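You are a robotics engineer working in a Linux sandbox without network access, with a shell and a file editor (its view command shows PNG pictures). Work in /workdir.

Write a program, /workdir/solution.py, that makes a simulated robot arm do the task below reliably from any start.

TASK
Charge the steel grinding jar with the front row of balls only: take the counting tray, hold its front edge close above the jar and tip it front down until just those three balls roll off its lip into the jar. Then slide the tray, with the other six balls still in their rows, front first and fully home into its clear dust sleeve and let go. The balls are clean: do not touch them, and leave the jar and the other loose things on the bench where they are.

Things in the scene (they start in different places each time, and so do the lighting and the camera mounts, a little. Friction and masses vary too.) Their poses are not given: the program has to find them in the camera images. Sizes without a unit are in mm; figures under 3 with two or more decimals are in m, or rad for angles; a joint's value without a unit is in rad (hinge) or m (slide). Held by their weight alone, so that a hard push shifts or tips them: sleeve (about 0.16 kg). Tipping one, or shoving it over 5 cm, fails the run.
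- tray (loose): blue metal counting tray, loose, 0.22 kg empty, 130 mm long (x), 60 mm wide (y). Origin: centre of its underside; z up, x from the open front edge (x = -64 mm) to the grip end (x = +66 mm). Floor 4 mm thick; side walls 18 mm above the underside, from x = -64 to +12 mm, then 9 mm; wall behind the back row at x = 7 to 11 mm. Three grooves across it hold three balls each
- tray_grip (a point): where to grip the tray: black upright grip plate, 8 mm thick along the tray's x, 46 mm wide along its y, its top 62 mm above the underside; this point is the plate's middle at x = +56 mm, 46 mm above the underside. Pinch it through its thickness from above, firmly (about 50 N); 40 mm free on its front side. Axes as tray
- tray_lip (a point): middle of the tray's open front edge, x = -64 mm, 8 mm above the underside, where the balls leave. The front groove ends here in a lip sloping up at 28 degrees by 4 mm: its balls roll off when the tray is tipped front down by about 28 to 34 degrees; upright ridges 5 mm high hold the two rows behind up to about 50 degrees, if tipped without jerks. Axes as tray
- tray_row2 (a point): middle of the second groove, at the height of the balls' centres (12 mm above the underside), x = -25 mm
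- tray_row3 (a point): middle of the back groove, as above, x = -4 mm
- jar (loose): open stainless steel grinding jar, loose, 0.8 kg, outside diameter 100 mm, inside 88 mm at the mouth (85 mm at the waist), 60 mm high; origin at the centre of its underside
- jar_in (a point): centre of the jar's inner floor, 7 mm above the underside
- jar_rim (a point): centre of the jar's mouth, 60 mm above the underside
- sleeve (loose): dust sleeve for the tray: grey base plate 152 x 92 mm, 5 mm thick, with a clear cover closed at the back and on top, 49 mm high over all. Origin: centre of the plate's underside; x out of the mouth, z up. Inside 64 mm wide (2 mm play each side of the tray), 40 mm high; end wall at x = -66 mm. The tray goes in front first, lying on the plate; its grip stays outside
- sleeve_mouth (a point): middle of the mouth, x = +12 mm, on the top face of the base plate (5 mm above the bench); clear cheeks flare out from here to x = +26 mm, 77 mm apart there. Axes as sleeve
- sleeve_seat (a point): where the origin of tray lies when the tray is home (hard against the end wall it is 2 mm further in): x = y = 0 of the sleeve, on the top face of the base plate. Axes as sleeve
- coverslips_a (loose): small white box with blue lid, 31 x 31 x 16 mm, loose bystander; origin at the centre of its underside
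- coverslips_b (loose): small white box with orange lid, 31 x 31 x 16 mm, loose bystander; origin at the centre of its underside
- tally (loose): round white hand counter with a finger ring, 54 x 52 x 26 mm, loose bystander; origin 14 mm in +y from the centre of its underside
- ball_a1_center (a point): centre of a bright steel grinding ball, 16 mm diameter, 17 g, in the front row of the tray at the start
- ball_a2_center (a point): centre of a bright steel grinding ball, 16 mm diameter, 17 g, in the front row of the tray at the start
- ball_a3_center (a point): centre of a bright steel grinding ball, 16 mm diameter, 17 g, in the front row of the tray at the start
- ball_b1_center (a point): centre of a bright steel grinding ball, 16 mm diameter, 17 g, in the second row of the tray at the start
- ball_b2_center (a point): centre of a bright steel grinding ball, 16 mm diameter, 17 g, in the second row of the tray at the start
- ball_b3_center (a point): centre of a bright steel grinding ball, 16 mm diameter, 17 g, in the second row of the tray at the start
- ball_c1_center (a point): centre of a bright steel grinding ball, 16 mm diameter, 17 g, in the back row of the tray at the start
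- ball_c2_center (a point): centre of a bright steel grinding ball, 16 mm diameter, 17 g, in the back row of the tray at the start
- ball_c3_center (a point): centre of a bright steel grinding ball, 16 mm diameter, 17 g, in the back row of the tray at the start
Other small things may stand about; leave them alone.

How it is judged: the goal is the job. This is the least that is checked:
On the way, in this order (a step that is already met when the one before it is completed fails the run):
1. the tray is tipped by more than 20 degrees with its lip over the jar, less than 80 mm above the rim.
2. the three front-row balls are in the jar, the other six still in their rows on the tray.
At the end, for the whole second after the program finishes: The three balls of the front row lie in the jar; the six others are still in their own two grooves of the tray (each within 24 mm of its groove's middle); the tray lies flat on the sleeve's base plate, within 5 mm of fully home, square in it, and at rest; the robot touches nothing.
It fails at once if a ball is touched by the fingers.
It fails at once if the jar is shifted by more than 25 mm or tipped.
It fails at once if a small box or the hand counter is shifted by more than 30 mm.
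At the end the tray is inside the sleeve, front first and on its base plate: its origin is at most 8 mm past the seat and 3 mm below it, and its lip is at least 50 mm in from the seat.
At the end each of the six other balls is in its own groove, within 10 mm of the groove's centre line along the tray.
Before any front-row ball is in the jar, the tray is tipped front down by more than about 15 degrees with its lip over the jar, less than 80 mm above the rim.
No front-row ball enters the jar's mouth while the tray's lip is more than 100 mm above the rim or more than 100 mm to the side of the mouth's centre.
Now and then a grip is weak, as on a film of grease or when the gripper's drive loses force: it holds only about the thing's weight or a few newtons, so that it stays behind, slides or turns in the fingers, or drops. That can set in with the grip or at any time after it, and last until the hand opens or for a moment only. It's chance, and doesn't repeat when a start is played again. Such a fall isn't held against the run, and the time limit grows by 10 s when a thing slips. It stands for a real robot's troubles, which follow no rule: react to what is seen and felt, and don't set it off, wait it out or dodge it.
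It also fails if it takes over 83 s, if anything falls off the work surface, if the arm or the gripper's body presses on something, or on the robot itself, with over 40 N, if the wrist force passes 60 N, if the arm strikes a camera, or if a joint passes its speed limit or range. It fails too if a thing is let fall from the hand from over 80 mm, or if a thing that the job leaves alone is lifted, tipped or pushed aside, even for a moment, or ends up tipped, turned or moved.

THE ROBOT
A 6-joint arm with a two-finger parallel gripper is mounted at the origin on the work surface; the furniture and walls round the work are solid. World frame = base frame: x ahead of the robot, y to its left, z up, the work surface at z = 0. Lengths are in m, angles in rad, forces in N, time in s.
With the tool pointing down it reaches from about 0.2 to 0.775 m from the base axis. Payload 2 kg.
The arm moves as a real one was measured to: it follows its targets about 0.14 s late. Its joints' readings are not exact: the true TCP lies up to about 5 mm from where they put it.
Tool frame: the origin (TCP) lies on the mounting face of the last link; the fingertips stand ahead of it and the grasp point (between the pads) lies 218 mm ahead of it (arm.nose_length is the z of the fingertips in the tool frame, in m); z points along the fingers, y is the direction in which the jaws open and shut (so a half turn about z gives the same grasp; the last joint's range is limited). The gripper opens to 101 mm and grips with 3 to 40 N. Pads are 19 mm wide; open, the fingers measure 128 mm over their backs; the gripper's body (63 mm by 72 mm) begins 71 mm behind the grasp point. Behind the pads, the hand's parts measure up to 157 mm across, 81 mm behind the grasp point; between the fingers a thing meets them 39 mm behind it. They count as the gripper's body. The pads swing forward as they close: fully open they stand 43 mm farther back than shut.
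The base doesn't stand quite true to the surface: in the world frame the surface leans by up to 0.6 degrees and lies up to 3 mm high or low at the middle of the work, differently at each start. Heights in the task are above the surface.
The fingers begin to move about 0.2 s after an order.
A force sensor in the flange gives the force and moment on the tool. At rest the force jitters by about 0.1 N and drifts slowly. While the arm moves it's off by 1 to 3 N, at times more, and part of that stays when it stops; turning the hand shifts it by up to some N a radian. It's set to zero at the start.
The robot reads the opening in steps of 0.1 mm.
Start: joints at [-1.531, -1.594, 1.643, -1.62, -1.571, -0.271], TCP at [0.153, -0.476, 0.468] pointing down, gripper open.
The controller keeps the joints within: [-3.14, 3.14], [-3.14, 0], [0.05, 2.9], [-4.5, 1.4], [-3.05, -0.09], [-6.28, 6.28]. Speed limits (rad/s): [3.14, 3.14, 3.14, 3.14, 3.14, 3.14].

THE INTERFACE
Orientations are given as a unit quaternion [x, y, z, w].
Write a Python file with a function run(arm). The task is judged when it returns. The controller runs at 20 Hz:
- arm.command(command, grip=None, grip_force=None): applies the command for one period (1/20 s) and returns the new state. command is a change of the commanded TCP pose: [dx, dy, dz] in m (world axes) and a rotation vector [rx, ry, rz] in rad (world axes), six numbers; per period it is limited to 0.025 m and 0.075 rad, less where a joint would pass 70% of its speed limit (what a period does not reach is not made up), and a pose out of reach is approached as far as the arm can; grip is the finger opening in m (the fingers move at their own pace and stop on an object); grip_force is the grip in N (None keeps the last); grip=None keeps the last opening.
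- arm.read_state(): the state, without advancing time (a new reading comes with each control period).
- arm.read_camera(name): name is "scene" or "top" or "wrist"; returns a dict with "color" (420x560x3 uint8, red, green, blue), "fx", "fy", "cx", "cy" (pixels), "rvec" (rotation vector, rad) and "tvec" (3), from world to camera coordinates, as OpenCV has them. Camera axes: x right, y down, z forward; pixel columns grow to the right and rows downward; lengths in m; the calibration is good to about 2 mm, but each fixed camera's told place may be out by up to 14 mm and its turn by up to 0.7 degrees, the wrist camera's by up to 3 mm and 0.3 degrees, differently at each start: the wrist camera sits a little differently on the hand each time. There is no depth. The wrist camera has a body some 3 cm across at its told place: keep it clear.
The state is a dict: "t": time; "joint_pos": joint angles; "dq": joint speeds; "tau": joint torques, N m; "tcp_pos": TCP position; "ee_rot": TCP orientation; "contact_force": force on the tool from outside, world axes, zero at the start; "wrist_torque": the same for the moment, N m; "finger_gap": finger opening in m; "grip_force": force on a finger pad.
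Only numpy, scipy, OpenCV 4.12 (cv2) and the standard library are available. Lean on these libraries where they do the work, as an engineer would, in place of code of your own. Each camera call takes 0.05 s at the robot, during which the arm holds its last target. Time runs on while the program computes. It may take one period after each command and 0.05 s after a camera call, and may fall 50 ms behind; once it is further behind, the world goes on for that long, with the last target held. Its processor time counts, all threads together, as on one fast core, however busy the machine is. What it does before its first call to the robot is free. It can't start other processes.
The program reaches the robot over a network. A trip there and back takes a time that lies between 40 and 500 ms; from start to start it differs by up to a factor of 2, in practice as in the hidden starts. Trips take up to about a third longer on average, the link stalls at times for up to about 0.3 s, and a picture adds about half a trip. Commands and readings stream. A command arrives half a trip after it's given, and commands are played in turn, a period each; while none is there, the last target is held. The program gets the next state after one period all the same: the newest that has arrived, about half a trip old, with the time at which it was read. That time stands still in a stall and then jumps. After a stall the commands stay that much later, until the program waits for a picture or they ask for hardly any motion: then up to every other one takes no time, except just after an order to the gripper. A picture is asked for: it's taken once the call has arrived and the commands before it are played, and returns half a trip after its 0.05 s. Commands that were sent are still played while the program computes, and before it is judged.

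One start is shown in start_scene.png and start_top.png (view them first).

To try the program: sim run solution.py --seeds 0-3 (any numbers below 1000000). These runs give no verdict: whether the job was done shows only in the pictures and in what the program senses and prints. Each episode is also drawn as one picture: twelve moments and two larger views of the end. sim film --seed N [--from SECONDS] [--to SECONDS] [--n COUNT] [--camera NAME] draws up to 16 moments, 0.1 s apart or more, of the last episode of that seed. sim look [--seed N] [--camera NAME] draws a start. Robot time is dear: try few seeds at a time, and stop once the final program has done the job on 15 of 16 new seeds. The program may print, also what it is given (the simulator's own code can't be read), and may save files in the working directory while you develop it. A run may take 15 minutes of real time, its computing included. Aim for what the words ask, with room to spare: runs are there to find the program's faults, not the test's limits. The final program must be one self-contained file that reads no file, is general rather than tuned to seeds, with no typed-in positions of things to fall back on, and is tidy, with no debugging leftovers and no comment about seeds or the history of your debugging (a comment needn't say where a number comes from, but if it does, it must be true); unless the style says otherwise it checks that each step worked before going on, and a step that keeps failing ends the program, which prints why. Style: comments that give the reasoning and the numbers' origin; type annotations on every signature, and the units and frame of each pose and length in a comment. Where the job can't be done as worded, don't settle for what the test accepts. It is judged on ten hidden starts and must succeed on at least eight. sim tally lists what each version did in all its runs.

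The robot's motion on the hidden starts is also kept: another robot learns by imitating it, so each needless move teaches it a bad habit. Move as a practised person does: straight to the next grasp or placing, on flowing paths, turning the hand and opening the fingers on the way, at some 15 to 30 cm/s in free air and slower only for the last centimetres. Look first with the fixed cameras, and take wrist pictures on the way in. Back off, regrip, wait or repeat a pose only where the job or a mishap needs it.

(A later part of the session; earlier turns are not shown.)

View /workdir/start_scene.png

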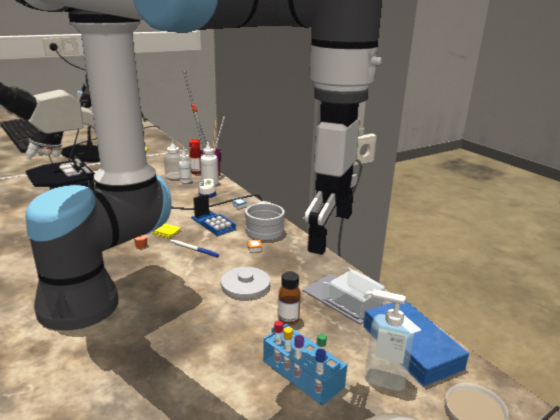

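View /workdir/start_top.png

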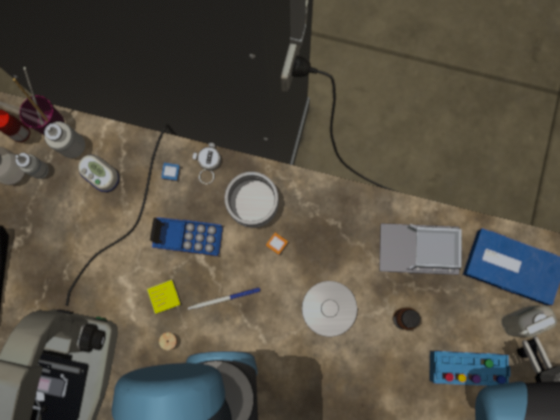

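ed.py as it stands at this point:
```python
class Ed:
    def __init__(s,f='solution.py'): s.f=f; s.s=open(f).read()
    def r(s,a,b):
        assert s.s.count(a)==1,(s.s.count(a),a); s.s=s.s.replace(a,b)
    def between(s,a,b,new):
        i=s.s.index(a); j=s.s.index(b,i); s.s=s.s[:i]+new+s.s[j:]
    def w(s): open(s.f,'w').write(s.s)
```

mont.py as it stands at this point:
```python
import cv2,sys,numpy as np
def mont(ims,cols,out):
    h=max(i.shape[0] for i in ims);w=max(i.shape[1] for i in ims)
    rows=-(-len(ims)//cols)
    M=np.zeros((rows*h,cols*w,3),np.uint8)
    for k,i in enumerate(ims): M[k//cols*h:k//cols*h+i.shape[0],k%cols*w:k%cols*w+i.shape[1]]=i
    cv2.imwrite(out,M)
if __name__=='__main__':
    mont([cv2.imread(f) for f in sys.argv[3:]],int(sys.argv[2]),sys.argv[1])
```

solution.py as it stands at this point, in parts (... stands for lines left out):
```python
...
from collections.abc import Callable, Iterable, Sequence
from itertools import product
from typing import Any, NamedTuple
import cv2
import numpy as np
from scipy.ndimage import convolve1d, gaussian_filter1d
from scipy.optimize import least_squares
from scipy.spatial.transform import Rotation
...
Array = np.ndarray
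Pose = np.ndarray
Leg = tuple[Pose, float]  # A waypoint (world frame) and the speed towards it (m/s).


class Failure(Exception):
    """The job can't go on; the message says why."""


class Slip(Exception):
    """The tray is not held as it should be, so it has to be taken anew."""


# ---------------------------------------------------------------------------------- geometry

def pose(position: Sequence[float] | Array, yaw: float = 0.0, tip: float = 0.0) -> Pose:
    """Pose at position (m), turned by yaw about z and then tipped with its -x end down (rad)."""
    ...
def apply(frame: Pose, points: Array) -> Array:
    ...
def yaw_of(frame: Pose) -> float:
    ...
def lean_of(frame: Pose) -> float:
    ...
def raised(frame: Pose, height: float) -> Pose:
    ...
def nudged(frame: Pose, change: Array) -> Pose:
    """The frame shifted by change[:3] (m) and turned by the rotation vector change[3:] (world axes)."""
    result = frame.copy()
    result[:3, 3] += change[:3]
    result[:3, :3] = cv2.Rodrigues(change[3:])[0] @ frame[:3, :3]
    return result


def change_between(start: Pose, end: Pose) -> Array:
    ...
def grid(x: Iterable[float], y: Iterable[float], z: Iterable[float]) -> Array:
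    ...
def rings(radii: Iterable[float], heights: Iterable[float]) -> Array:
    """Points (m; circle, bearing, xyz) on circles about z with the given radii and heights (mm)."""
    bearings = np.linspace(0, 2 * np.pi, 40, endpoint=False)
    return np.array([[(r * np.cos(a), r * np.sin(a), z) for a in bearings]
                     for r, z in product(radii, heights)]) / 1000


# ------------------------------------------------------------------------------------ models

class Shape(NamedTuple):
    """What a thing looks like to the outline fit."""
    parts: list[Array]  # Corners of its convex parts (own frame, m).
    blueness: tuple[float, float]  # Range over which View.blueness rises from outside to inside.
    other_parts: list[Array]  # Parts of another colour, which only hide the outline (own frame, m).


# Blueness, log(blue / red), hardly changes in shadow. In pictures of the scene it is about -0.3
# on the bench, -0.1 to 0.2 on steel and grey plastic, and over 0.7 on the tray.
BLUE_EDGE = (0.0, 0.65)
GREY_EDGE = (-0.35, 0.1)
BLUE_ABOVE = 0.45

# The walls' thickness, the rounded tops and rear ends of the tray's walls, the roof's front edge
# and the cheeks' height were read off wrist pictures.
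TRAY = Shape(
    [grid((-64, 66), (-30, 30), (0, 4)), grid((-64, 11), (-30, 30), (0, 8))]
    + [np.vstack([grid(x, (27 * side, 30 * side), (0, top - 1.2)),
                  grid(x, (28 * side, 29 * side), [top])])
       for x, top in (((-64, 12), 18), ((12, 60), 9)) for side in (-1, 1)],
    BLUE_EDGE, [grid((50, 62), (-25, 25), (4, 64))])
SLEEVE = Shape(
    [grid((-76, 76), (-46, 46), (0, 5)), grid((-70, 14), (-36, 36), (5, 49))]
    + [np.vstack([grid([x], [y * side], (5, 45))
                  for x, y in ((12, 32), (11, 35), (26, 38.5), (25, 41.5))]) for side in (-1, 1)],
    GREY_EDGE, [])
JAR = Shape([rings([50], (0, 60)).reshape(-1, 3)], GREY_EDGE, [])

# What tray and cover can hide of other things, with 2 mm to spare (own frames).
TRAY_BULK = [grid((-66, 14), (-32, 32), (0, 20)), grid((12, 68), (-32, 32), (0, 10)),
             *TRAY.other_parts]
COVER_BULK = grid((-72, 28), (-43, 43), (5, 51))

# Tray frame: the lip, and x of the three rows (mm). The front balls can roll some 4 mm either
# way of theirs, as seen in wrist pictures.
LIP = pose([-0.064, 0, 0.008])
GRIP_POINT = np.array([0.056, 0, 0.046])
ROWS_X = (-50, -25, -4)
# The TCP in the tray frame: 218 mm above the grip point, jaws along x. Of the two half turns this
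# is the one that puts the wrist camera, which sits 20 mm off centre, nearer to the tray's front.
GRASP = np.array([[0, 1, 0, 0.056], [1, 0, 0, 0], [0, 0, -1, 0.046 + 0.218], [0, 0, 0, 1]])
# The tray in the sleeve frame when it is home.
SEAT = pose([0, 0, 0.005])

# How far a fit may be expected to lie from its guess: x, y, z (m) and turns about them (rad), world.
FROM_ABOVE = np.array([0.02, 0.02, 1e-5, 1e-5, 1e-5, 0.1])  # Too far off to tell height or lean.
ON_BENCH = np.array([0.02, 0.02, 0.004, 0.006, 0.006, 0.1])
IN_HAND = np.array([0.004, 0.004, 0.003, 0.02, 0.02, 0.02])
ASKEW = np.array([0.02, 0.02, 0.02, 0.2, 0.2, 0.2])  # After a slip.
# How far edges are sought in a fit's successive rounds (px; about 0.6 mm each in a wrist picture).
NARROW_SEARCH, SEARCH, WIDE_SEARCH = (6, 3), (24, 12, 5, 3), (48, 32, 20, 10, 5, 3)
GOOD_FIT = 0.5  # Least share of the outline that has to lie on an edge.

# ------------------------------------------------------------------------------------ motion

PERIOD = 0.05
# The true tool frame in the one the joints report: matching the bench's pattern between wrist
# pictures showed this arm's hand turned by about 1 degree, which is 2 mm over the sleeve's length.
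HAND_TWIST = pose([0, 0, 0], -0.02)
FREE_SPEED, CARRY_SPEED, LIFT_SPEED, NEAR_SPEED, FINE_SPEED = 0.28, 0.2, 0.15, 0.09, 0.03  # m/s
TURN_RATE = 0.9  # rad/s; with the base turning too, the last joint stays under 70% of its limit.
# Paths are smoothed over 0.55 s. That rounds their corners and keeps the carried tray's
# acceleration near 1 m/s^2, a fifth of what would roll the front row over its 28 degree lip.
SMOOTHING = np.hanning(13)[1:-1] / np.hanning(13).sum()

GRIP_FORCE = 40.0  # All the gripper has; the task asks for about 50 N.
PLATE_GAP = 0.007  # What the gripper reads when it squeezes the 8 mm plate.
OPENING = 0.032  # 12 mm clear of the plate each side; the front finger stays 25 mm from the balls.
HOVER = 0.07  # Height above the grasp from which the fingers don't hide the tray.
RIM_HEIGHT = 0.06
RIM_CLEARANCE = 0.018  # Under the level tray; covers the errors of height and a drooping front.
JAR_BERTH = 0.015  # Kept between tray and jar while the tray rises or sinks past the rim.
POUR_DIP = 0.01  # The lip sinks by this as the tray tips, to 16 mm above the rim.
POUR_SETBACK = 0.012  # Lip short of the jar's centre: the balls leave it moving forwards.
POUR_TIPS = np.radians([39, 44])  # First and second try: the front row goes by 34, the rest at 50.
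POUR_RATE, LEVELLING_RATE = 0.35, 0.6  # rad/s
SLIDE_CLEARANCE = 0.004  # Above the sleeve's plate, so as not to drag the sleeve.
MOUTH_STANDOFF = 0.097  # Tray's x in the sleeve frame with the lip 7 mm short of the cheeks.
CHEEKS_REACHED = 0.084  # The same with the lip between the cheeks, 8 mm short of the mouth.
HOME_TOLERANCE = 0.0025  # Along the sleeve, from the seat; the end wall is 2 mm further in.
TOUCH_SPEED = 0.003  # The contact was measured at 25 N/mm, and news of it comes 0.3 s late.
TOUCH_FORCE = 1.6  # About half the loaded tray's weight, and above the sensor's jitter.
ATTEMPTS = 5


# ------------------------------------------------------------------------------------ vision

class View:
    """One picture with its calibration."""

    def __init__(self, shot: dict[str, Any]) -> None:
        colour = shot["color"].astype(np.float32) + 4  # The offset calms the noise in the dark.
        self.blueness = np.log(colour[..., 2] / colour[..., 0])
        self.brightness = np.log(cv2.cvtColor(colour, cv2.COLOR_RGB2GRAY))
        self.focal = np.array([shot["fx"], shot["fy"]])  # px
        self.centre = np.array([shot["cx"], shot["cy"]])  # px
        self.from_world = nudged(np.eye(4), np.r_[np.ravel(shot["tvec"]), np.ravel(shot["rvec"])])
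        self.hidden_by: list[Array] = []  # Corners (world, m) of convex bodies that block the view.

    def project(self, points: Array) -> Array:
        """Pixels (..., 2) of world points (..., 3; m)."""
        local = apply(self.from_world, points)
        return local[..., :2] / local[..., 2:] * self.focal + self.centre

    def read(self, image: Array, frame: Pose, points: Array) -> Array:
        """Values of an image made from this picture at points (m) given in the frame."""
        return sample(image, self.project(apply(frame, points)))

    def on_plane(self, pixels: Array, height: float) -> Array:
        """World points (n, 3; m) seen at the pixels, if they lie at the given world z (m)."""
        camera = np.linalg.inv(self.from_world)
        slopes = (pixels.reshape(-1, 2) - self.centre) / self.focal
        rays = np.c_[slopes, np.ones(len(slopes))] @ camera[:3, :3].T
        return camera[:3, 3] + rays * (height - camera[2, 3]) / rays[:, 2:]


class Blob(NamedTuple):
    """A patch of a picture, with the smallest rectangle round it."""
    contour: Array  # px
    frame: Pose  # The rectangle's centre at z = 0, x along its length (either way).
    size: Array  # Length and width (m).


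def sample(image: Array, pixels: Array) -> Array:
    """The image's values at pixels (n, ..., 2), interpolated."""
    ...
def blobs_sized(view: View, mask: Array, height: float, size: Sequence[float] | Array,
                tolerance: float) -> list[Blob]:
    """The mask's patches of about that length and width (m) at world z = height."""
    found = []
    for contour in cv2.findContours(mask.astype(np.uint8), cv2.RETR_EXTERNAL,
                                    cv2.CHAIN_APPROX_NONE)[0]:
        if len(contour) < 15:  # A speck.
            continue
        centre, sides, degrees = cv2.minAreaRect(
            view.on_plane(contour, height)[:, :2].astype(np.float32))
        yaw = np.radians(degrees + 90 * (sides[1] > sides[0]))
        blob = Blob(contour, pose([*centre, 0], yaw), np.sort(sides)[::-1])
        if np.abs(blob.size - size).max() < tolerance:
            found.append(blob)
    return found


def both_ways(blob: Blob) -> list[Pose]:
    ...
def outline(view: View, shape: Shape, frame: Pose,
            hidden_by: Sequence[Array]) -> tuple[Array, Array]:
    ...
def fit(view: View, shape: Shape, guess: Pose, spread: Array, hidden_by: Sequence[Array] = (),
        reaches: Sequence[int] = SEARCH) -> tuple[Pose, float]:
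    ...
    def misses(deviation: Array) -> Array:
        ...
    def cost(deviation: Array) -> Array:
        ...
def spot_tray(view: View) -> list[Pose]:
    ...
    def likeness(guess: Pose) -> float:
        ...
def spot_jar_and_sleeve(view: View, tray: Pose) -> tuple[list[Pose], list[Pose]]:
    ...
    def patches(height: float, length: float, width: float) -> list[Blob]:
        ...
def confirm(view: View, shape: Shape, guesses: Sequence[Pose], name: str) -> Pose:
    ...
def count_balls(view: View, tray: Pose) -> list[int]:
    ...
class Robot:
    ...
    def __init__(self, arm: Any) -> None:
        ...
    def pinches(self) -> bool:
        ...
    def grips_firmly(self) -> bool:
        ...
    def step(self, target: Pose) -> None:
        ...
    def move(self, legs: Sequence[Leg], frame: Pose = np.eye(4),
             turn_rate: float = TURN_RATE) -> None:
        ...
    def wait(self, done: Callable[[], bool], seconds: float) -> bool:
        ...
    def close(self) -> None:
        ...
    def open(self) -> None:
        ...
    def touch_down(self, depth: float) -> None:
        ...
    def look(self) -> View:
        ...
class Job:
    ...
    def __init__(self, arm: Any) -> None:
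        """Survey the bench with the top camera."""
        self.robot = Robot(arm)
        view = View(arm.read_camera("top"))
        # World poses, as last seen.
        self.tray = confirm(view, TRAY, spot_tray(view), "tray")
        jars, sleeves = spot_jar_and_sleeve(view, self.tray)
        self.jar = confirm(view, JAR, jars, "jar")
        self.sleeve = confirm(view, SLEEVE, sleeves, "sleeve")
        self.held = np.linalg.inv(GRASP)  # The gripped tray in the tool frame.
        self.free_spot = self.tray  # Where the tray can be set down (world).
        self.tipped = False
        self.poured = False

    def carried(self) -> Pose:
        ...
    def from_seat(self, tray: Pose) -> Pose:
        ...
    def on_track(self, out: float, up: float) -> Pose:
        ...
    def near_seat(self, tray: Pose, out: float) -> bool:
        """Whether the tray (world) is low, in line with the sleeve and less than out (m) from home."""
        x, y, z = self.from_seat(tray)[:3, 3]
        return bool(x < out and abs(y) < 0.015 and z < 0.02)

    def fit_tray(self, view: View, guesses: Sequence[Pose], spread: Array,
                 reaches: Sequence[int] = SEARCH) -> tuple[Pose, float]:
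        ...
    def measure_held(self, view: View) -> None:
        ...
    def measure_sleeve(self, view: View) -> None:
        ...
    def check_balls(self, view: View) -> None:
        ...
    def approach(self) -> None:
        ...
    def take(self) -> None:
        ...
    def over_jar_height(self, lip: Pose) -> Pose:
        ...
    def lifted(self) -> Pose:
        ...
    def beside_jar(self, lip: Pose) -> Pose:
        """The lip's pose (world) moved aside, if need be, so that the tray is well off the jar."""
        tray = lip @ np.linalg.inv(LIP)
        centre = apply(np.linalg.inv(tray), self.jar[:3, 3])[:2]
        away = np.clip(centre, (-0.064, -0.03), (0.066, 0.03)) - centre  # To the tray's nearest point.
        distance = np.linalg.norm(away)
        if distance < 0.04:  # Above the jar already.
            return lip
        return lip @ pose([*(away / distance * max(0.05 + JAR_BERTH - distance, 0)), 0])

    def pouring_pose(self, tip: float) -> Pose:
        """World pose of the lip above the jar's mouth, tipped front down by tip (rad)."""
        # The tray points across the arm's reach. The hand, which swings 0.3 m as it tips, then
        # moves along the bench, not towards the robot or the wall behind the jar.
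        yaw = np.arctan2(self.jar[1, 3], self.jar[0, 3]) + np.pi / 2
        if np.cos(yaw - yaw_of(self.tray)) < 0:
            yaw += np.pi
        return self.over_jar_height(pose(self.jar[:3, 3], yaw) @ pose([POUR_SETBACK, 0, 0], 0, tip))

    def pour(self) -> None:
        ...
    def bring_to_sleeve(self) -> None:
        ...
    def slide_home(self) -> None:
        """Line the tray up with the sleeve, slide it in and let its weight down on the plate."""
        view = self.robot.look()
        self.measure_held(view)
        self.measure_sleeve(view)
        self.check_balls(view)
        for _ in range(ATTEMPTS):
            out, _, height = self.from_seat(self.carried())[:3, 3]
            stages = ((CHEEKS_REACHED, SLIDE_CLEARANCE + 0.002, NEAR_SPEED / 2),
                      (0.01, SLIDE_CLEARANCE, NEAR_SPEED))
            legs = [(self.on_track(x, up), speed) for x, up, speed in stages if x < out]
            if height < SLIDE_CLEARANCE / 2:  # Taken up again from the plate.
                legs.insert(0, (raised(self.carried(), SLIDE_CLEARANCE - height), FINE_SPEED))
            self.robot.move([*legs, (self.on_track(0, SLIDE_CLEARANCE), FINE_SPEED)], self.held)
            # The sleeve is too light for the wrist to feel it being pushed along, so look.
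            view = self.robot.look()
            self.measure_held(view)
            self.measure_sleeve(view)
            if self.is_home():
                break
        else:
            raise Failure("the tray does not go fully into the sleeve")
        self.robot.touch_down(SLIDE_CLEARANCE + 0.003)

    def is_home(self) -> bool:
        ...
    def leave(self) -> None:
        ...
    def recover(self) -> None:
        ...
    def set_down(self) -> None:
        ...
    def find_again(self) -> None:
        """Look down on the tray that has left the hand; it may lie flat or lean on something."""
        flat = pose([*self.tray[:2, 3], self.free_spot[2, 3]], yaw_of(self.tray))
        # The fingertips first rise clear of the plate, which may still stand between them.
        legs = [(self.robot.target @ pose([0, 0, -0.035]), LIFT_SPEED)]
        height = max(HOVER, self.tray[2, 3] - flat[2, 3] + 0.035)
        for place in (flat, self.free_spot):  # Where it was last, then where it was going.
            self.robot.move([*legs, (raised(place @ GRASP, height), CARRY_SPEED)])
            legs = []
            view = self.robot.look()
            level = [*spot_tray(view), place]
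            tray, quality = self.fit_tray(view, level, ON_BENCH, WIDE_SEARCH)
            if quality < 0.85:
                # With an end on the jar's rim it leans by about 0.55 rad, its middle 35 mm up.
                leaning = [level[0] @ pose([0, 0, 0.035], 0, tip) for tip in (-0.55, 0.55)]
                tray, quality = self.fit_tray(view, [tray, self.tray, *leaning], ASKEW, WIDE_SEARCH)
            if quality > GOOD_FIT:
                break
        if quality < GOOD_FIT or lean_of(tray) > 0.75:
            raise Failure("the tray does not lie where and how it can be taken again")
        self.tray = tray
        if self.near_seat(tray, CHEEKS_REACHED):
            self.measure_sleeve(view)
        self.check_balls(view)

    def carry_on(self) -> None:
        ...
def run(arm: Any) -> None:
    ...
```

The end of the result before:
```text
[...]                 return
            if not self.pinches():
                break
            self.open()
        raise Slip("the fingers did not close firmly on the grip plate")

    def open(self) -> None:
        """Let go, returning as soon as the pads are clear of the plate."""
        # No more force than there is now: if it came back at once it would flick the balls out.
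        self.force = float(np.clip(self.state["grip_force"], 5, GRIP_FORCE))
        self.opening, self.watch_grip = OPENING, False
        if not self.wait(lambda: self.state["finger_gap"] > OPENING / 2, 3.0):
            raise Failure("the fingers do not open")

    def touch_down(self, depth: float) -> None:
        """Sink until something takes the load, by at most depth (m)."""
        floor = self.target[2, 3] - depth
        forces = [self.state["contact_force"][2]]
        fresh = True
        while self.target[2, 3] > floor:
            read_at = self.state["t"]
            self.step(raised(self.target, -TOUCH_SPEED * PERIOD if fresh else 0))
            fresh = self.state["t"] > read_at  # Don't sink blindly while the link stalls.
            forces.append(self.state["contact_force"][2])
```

```bash
cd /workdir; python3 - <<'E'
from ed import Ed
e=Ed()
e.r('''    """A patch of a picture, with the smallest rectangle round it."""
    contour: Array  # px
    frame: Pose  # The rectangle's centre at z = 0,''','''    """The smallest rectangle round a patch of a picture."""
    frame: Pose  # World; the rectangle's centre at z = 0,''')
e.r("Blob(contour, pose(","Blob(pose(")
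e.r("the front finger stays 25 mm from the balls.","the front finger stays 20 mm off the balls.")
e.r("The hand, which swings 0.3 m as it tips, then","The wrist, which swings some 0.3 m, then")
e.r('"""The tray is not held as it should be, so it has to be taken anew."""','"""The tray is not held, or has not stayed, as it should; the job may still be saved."""')
e.r('"""The frame shifted by change[:3] (m) and turned by the rotation vector change[3:] (world axes)."""','"""The frame shifted by change[:3] (m) and turned by rotation vector change[3:]; world axes."""')
e.r("in line with the sleeve and less than out (m) from home.","in line with the sleeve and within out (m) of home.")
e.r("        away = np.clip(centre, (-0.064, -0.03), (0.066, 0.03)) - centre  # To the tray's nearest point.","        # From the jar's axis to the nearest point of the tray's footprint (tray frame).\n        away = np.clip(centre, (-0.064, -0.03), (0.066, 0.03)) - centre")
e.r("if distance < 0.04:","if distance < JAR_RADIUS - 0.01:"); e.r("max(0.05 + JAR_BERTH","max(JAR_RADIUS + JAR_BERTH")
e.r("RIM_HEIGHT = 0.06\n","JAR_RADIUS, RIM_HEIGHT = 0.05, 0.06  # m, jar frame.\n")
e.r("ATTEMPTS = 5","ATTEMPTS = 5  # The job takes about 20 s and a recovery 5 to 13 s, so this many fit into 83 s.")
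e.r("GRIP_FORCE = 40.0  # All","# Lengths in m, speeds in m/s, forces in N.\nGRIP_FORCE = 40.0  # All")
e.r("""# Tray frame: the lip, and x of the three rows (mm). The front balls can roll some 4 mm either
# way of theirs,""","""# Tray frame: the lip and the grip point (m), and x of the three rows (mm). The front balls can
# roll some 4 mm either way of theirs,""")
e.r("        self.tipped = False\n        self.poured = False","        self.tipped = False  # Tipping over the jar has begun, so front balls may be missing.\n        self.poured = False  # The front row has been seen empty since.")
e.r("if quality < 0.85:\n","if quality < 0.85:  # A tray that lies flat fits better than this.\n")
e.r("lean_of(tray) > 0.75:\n","lean_of(tray) > 0.75:  # Much steeper, and the rows have spilt.\n")
e.r("            stages = (","            # Distance out from the seat, height above it, and speed.\n            stages = (")
e.w()
E
sim run solution.py --seeds 1000-1007
```

```text
seed 1000: ran (19.57 s)
  peaks (forces smoothed over 0.04 s; joint_speed as a share of its limit): {'wrist_N': 7.24, 'joint_speed': 0.5}
  printed:
    Done: the front row is poured and the tray is home in its sleeve.
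seed 1001: ran (20.53 s)
  peaks (forces smoothed over 0.04 s; joint_speed as a share of its limit): {'wrist_N': 6.52, 'joint_speed': 0.53}
  printed:
    Done: the front row is poured and the tray is home in its sleeve.
seed 1002: ran (18.72 s)
  peaks (forces smoothed over 0.04 s; joint_speed as a share of its limit): {'wrist_N': 5.25, 'joint_speed': 0.52}
  printed:
    Done: the front row is poured and the tray is home in its sleeve.
seed 1003: ran (20.04 s)
  peaks (forces smoothed over 0.04 s; joint_speed as a share of its limit): {'wrist_N': 8.01, 'joint_speed': 0.51}
  printed:
    Done: the front row is poured and the tray is home in its sleeve.
seed 1004: ran (20.18 s)
  peaks (forces smoothed over 0.04 s; joint_speed as a share of its limit): {'wrist_N': 9.19, 'joint_speed': 0.55}
  printed:
    Done: the front row is poured and the tray is home in its sleeve.
seed 1005: ran (19.97 s)
  peaks (forces smoothed over 0.04 s; joint_speed as a share of its limit): {'wrist_N': 6.69, 'joint_speed': 0.53}
  printed:
    Done: the front row is poured and the tray is home in its sleeve.
seed 1006: ran (19.98 s)
  peaks (forces smoothed over 0.04 s; joint_speed as a share of its limit): {'wrist_N': 8.9, 'joint_speed': 0.54}
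  printed:
    Done: the front row is poured and the tray is home in its sleeve.
seed 1007: ran (19.41 s)
  peaks (forces smoothed over 0.04 s; joint_speed as a share of its limit): {'wrist_N': 6.14, 'joint_speed': 0.55}
  printed:
    Done: the front row is poured and the tray is home in its sleeve.
seed 1000 drawn, picture: /workdir/pics/film_35_1000.png
seed 1001 drawn, picture: /workdir/pics/film_35_1001.png
seed 1002 drawn, picture: /workdir/pics/film_35_1002.png
seed 1003 drawn, picture: /workdir/pics/film_35_1003.png
seed 1004 drawn, picture: /workdir/pics/film_35_1004.png
seed 1005 drawn, picture: /workdir/pics/film_35_1005.png
seed 1006 drawn, picture: /workdir/pics/film_35_1006.png
seed 1007 drawn, picture: /workdir/pics/film_35_1007.png
8 run
```

```bash
cd /workdir; cat > ends.py <<'E'
import cv2,sys,numpy as np
from mont import mont
o=[]
for f in sys.argv[1:]:
    i=cv2.imread(f); a=i[745:985,80:420]; b=cv2.resize(i[830:990,750:990],None,fx=2.5,fy=2.5,interpolation=cv2.INTER_CUBIC)
    o.append(np.hstack([cv2.copyMakeBorder(a,0,160,0,0,0),b]))
mont(o,2,'m1.png')
E
python3 ends.py pics/film_35_100?.png
```

View /workdir/m1.png

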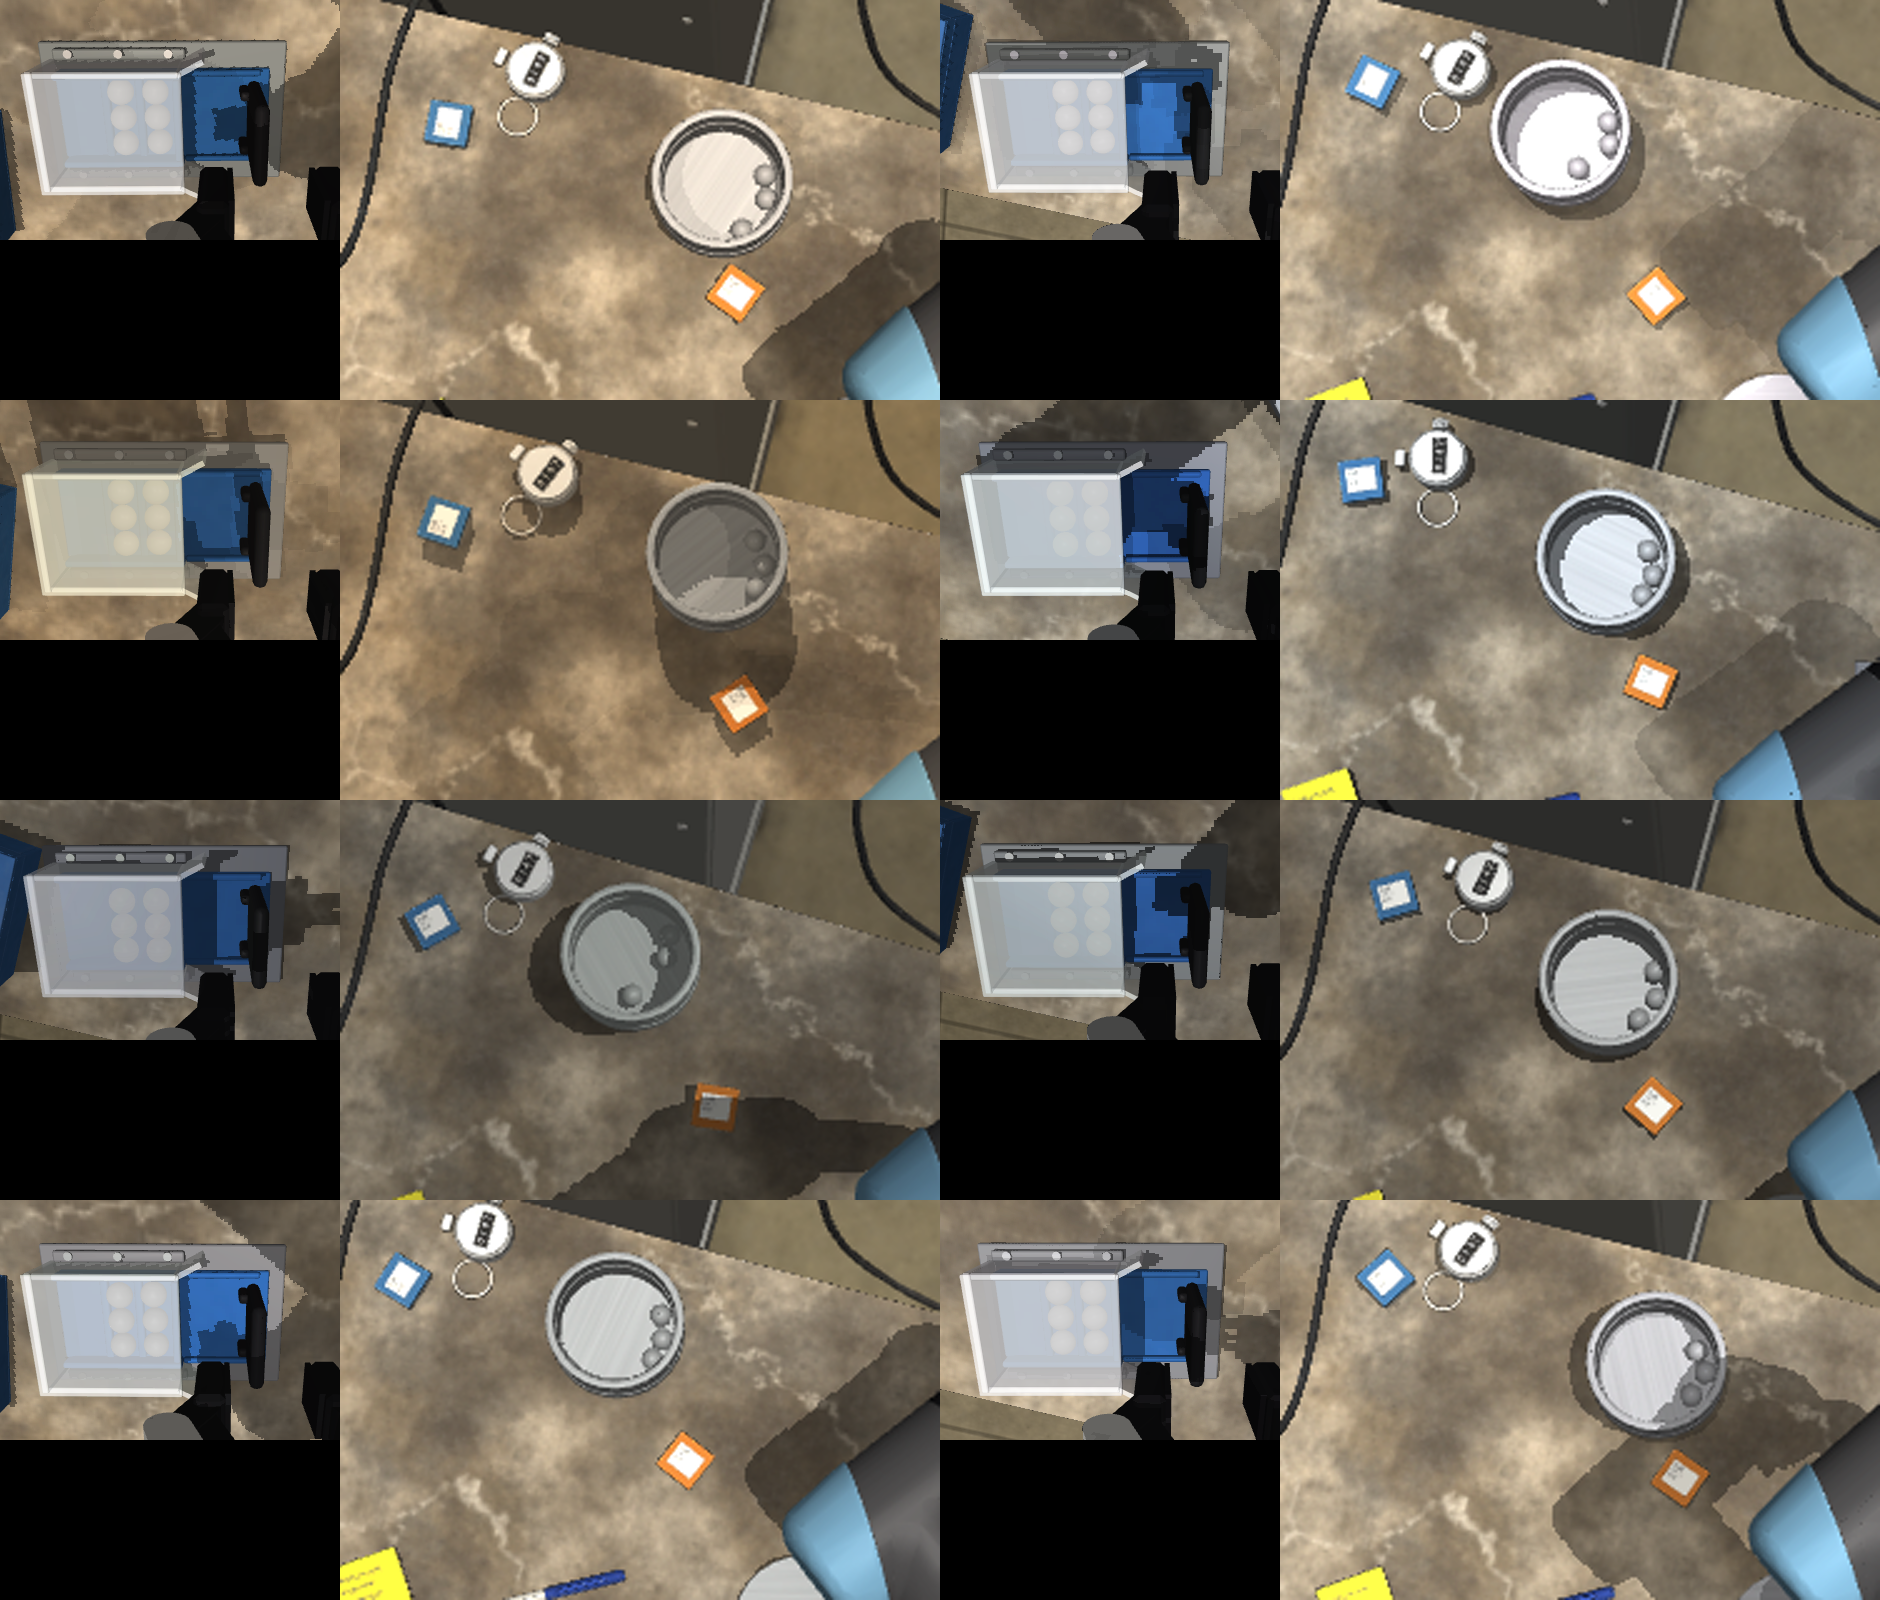

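```bash
cd /workdir; sim run solution.py --seeds 1008-1015 | grep -v drawn; python3 ends.py pics/film_*_100[89].png pics/film_*_101?.png
```

View /workdir/m1.png

```text
seed 1008: ran (19.65 s)
  peaks (forces smoothed over 0.04 s; joint_speed as a share of its limit): {'wrist_N': 9.03, 'joint_speed': 0.48}
  printed:
    Done: the front row is poured and the tray is home in its sleeve.
seed 1009: ran (20.25 s)
  peaks (forces smoothed over 0.04 s; joint_speed as a share of its limit): {'wrist_N': 11.16, 'joint_speed': 0.54}
  printed:
    Done: the front row is poured and the tray is home in its sleeve.
seed 1010: ran (19.38 s)
  peaks (forces smoothed over 0.04 s; joint_speed as a share of its limit): {'wrist_N': 7.75, 'joint_speed': 0.5}
  printed:
    Done: the front row is poured and the tray is home in its sleeve.
seed 1011: ran (19.72 s)
  peaks (forces smoothed over 0.04 s; joint_speed as a share of its limit): {'wrist_N': 5.44, 'joint_speed': 0.54}
  printed:
    Done: the front row is poured and the tray is home in its sleeve.
seed 1012: ran (19.68 s)
  peaks (forces smoothed over 0.04 s; joint_speed as a share of its limit): {'wrist_N': 5.83, 'joint_speed': 0.48}
  printed:
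    Done: the front row is poured and the tray is home in its sleeve.
seed 1013: ran (19.47 s)
  peaks (forces smoothed over 0.04 s; joint_speed as a share of its limit): {'wrist_N': 5.46, 'joint_speed': 0.52}
  printed:
    Done: the front row is poured and the tray is home in its sleeve.
seed 1014: ran (19.07 s)
  peaks (forces smoothed over 0.04 s; joint_speed as a share of its limit): {'wrist_N': 6.08, 'joint_speed': 0.48}
  printed:
    Done: the front row is poured and the tray is home in its sleeve.
seed 1015: ran (20.3 s)
  peaks (forces smoothed over 0.04 s; joint_speed as a share of its limit): {'wrist_N': 7.3, 'joint_speed': 0.55}
  printed:
    Done: the front row is poured and the tray is home in its sleeve.
8 run
```

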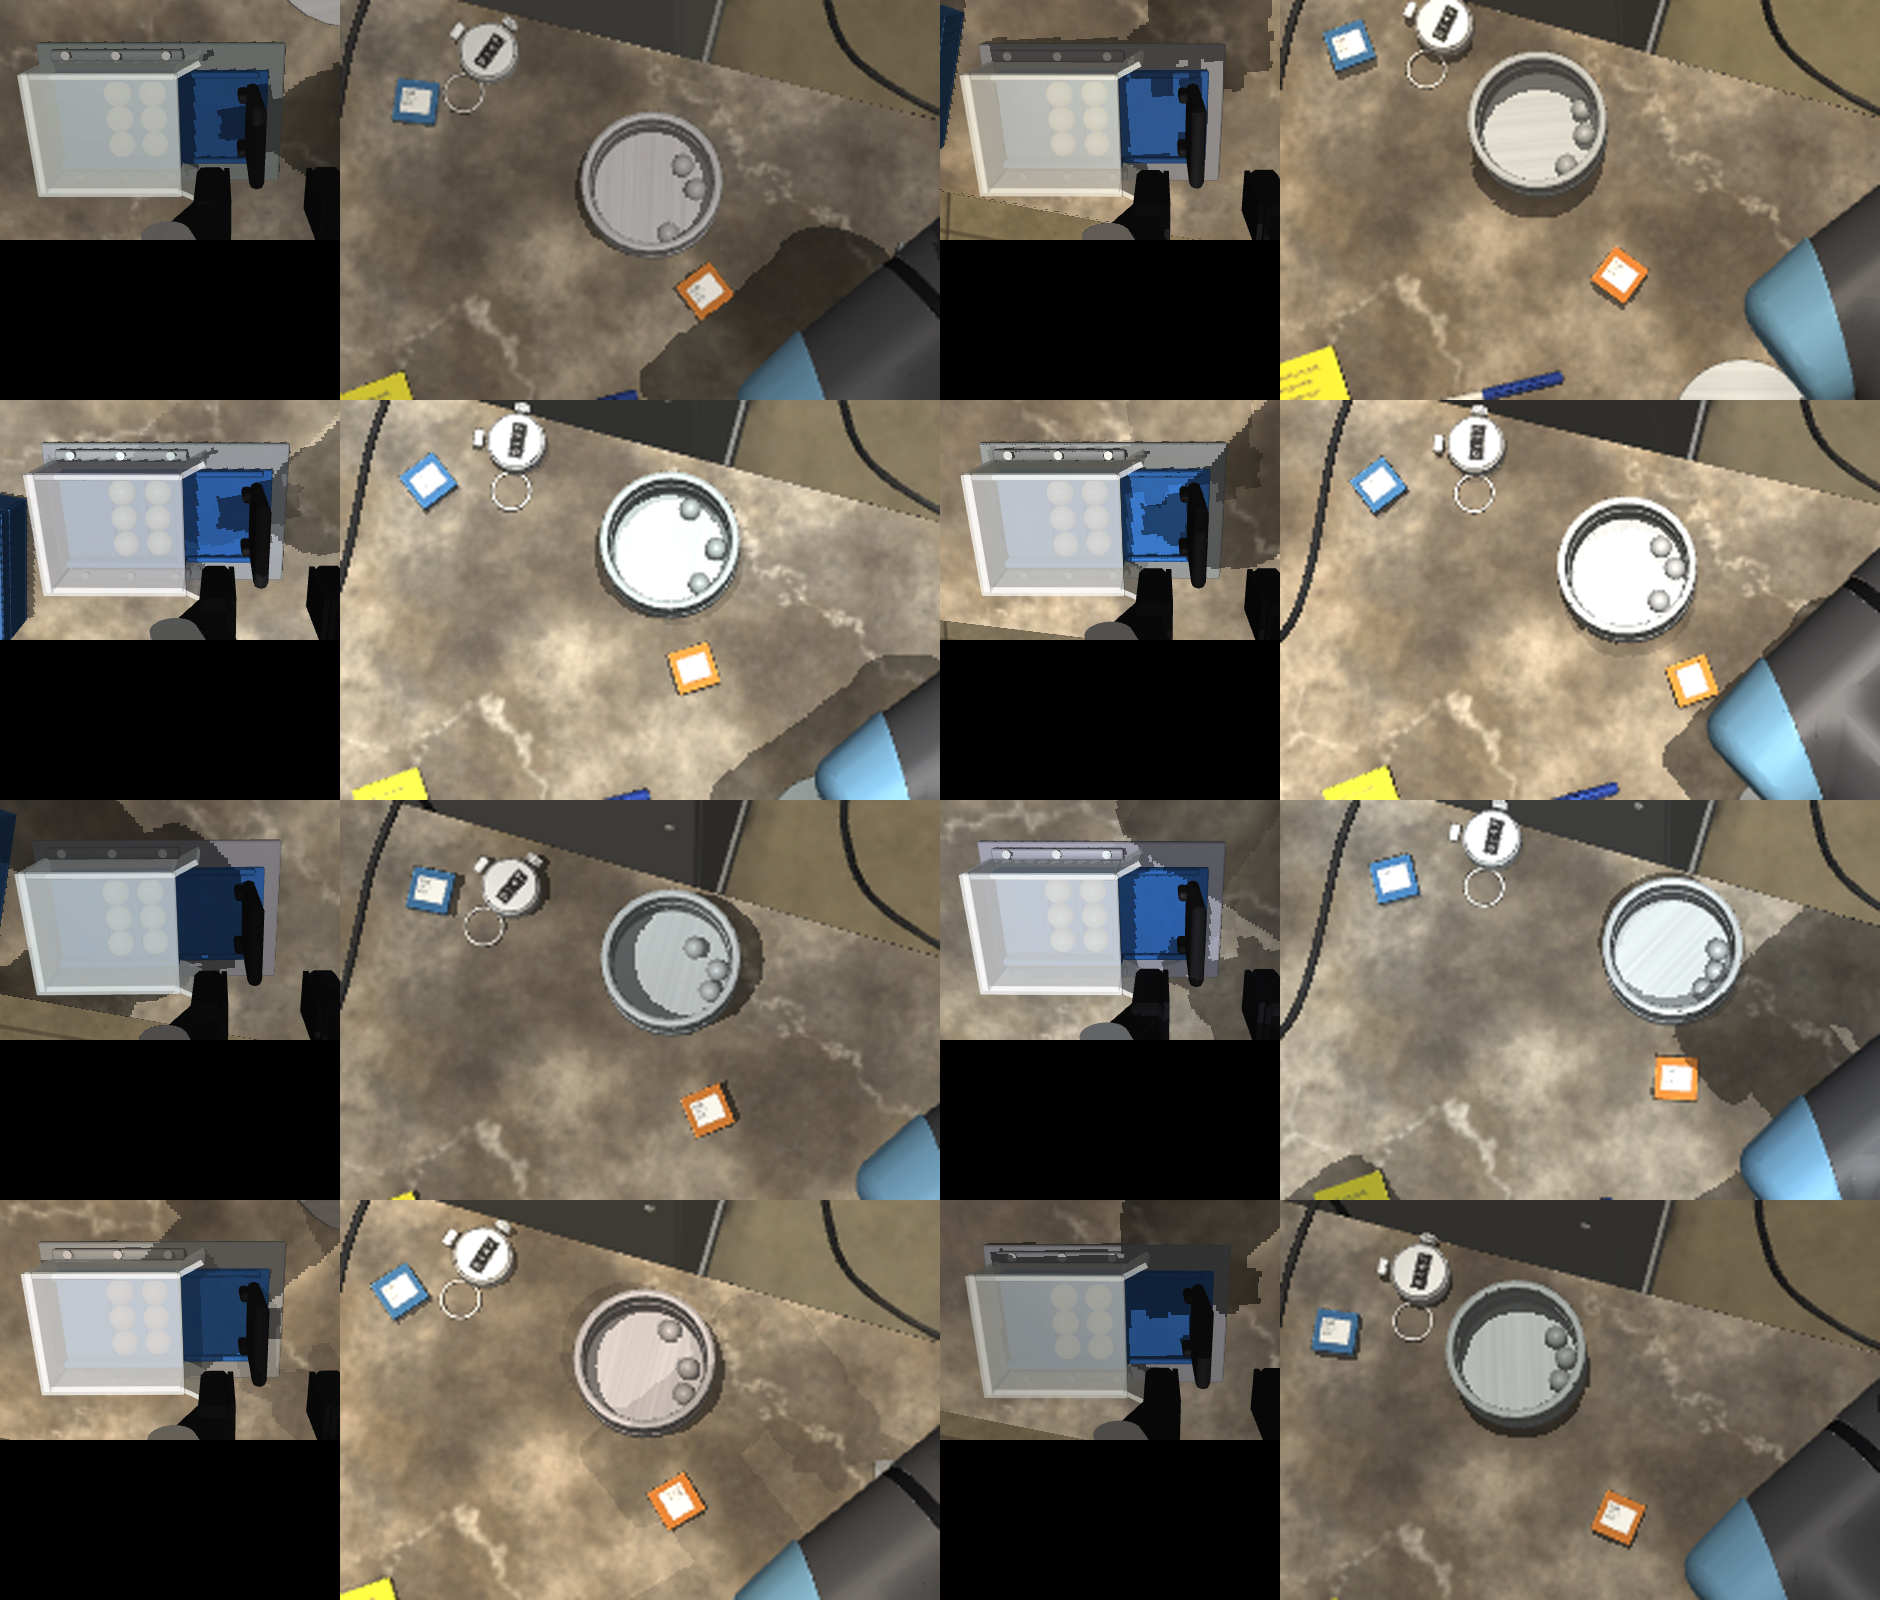

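```bash
cd /workdir; sim tally; mkdir -p dev; for f in *.py *.sh m?.png data tops; do [ $f != solution.py ] && mv $f dev/; done; rm -rf __pycache__; ls; grep -niE "seed|debug|pickle" solution.py; python3 -c "
import ast
for n in ast.walk(ast.parse(open('solution.py').read())):
    if isinstance(n,ast.FunctionDef): assert n.returns and all(a.annotation or a.arg=='self' for a in n.args.args),n.name
print('annotated')"
```

```text
versions 1-4: 11 runs
version 5, dev.py: 2 runs, on seeds 30-31; peak wrist force 8 N, highest fall 66 mm, largest shift of a thing to be left alone 0 mm
version 6, dev_32.py: 1 runs, on seeds 32; peak wrist force 8 N, highest fall 62 mm, largest shift of a thing to be left alone 0 mm
version 7, dev_33.py: 1 runs, on seeds 33; peak wrist force 11 N, highest fall 55 mm, largest shift of a thing to be left alone 0 mm
version 8, dev_34.py: 1 runs, on seeds 34; peak wrist force 7 N, highest fall 574 mm, largest shift of a thing to be left alone 2 mm
version 9, dev_35.py: 1 runs, on seeds 35; peak wrist force 12 N, highest fall 53 mm, largest shift of a thing to be left alone 0 mm
version 10, dev_36.py: 1 runs, on seeds 36; peak wrist force 6 N, highest fall 67 mm, largest shift of a thing to be left alone 0 mm
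version 11, dev_37.py: 1 runs, on seeds 37; peak wrist force 27 N, highest fall 54 mm, largest shift of a thing to be left alone 0 mm
version 12, dev_38.py: 1 runs, on seeds 38; peak wrist force 5 N, highest fall 50 mm, largest shift of a thing to be left alone 0 mm
version 13, dev_39.py: 1 runs, on seeds 39; peak wrist force 8 N, highest fall 63 mm, largest shift of a thing to be left alone 0 mm
version 14, dev_40.py: 1 runs, on seeds 40; peak wrist force 6 N, highest fall 30 mm, largest shift of a thing to be left alone 27 mm
version 15, dev.py: 5 runs, on seeds 71,78,125,172,248; peak wrist force 8 N, highest fall 71 mm, largest shift of a thing to be left alone 0 mm
version 16, solution.py as it stands: 16 runs, on seeds 1000-1015; peak wrist force 11 N, highest fall 72 mm, largest shift of a thing to be left alone 0 mm
dev
pics
solution.py
start_scene.png
start_top.png
annotated
```

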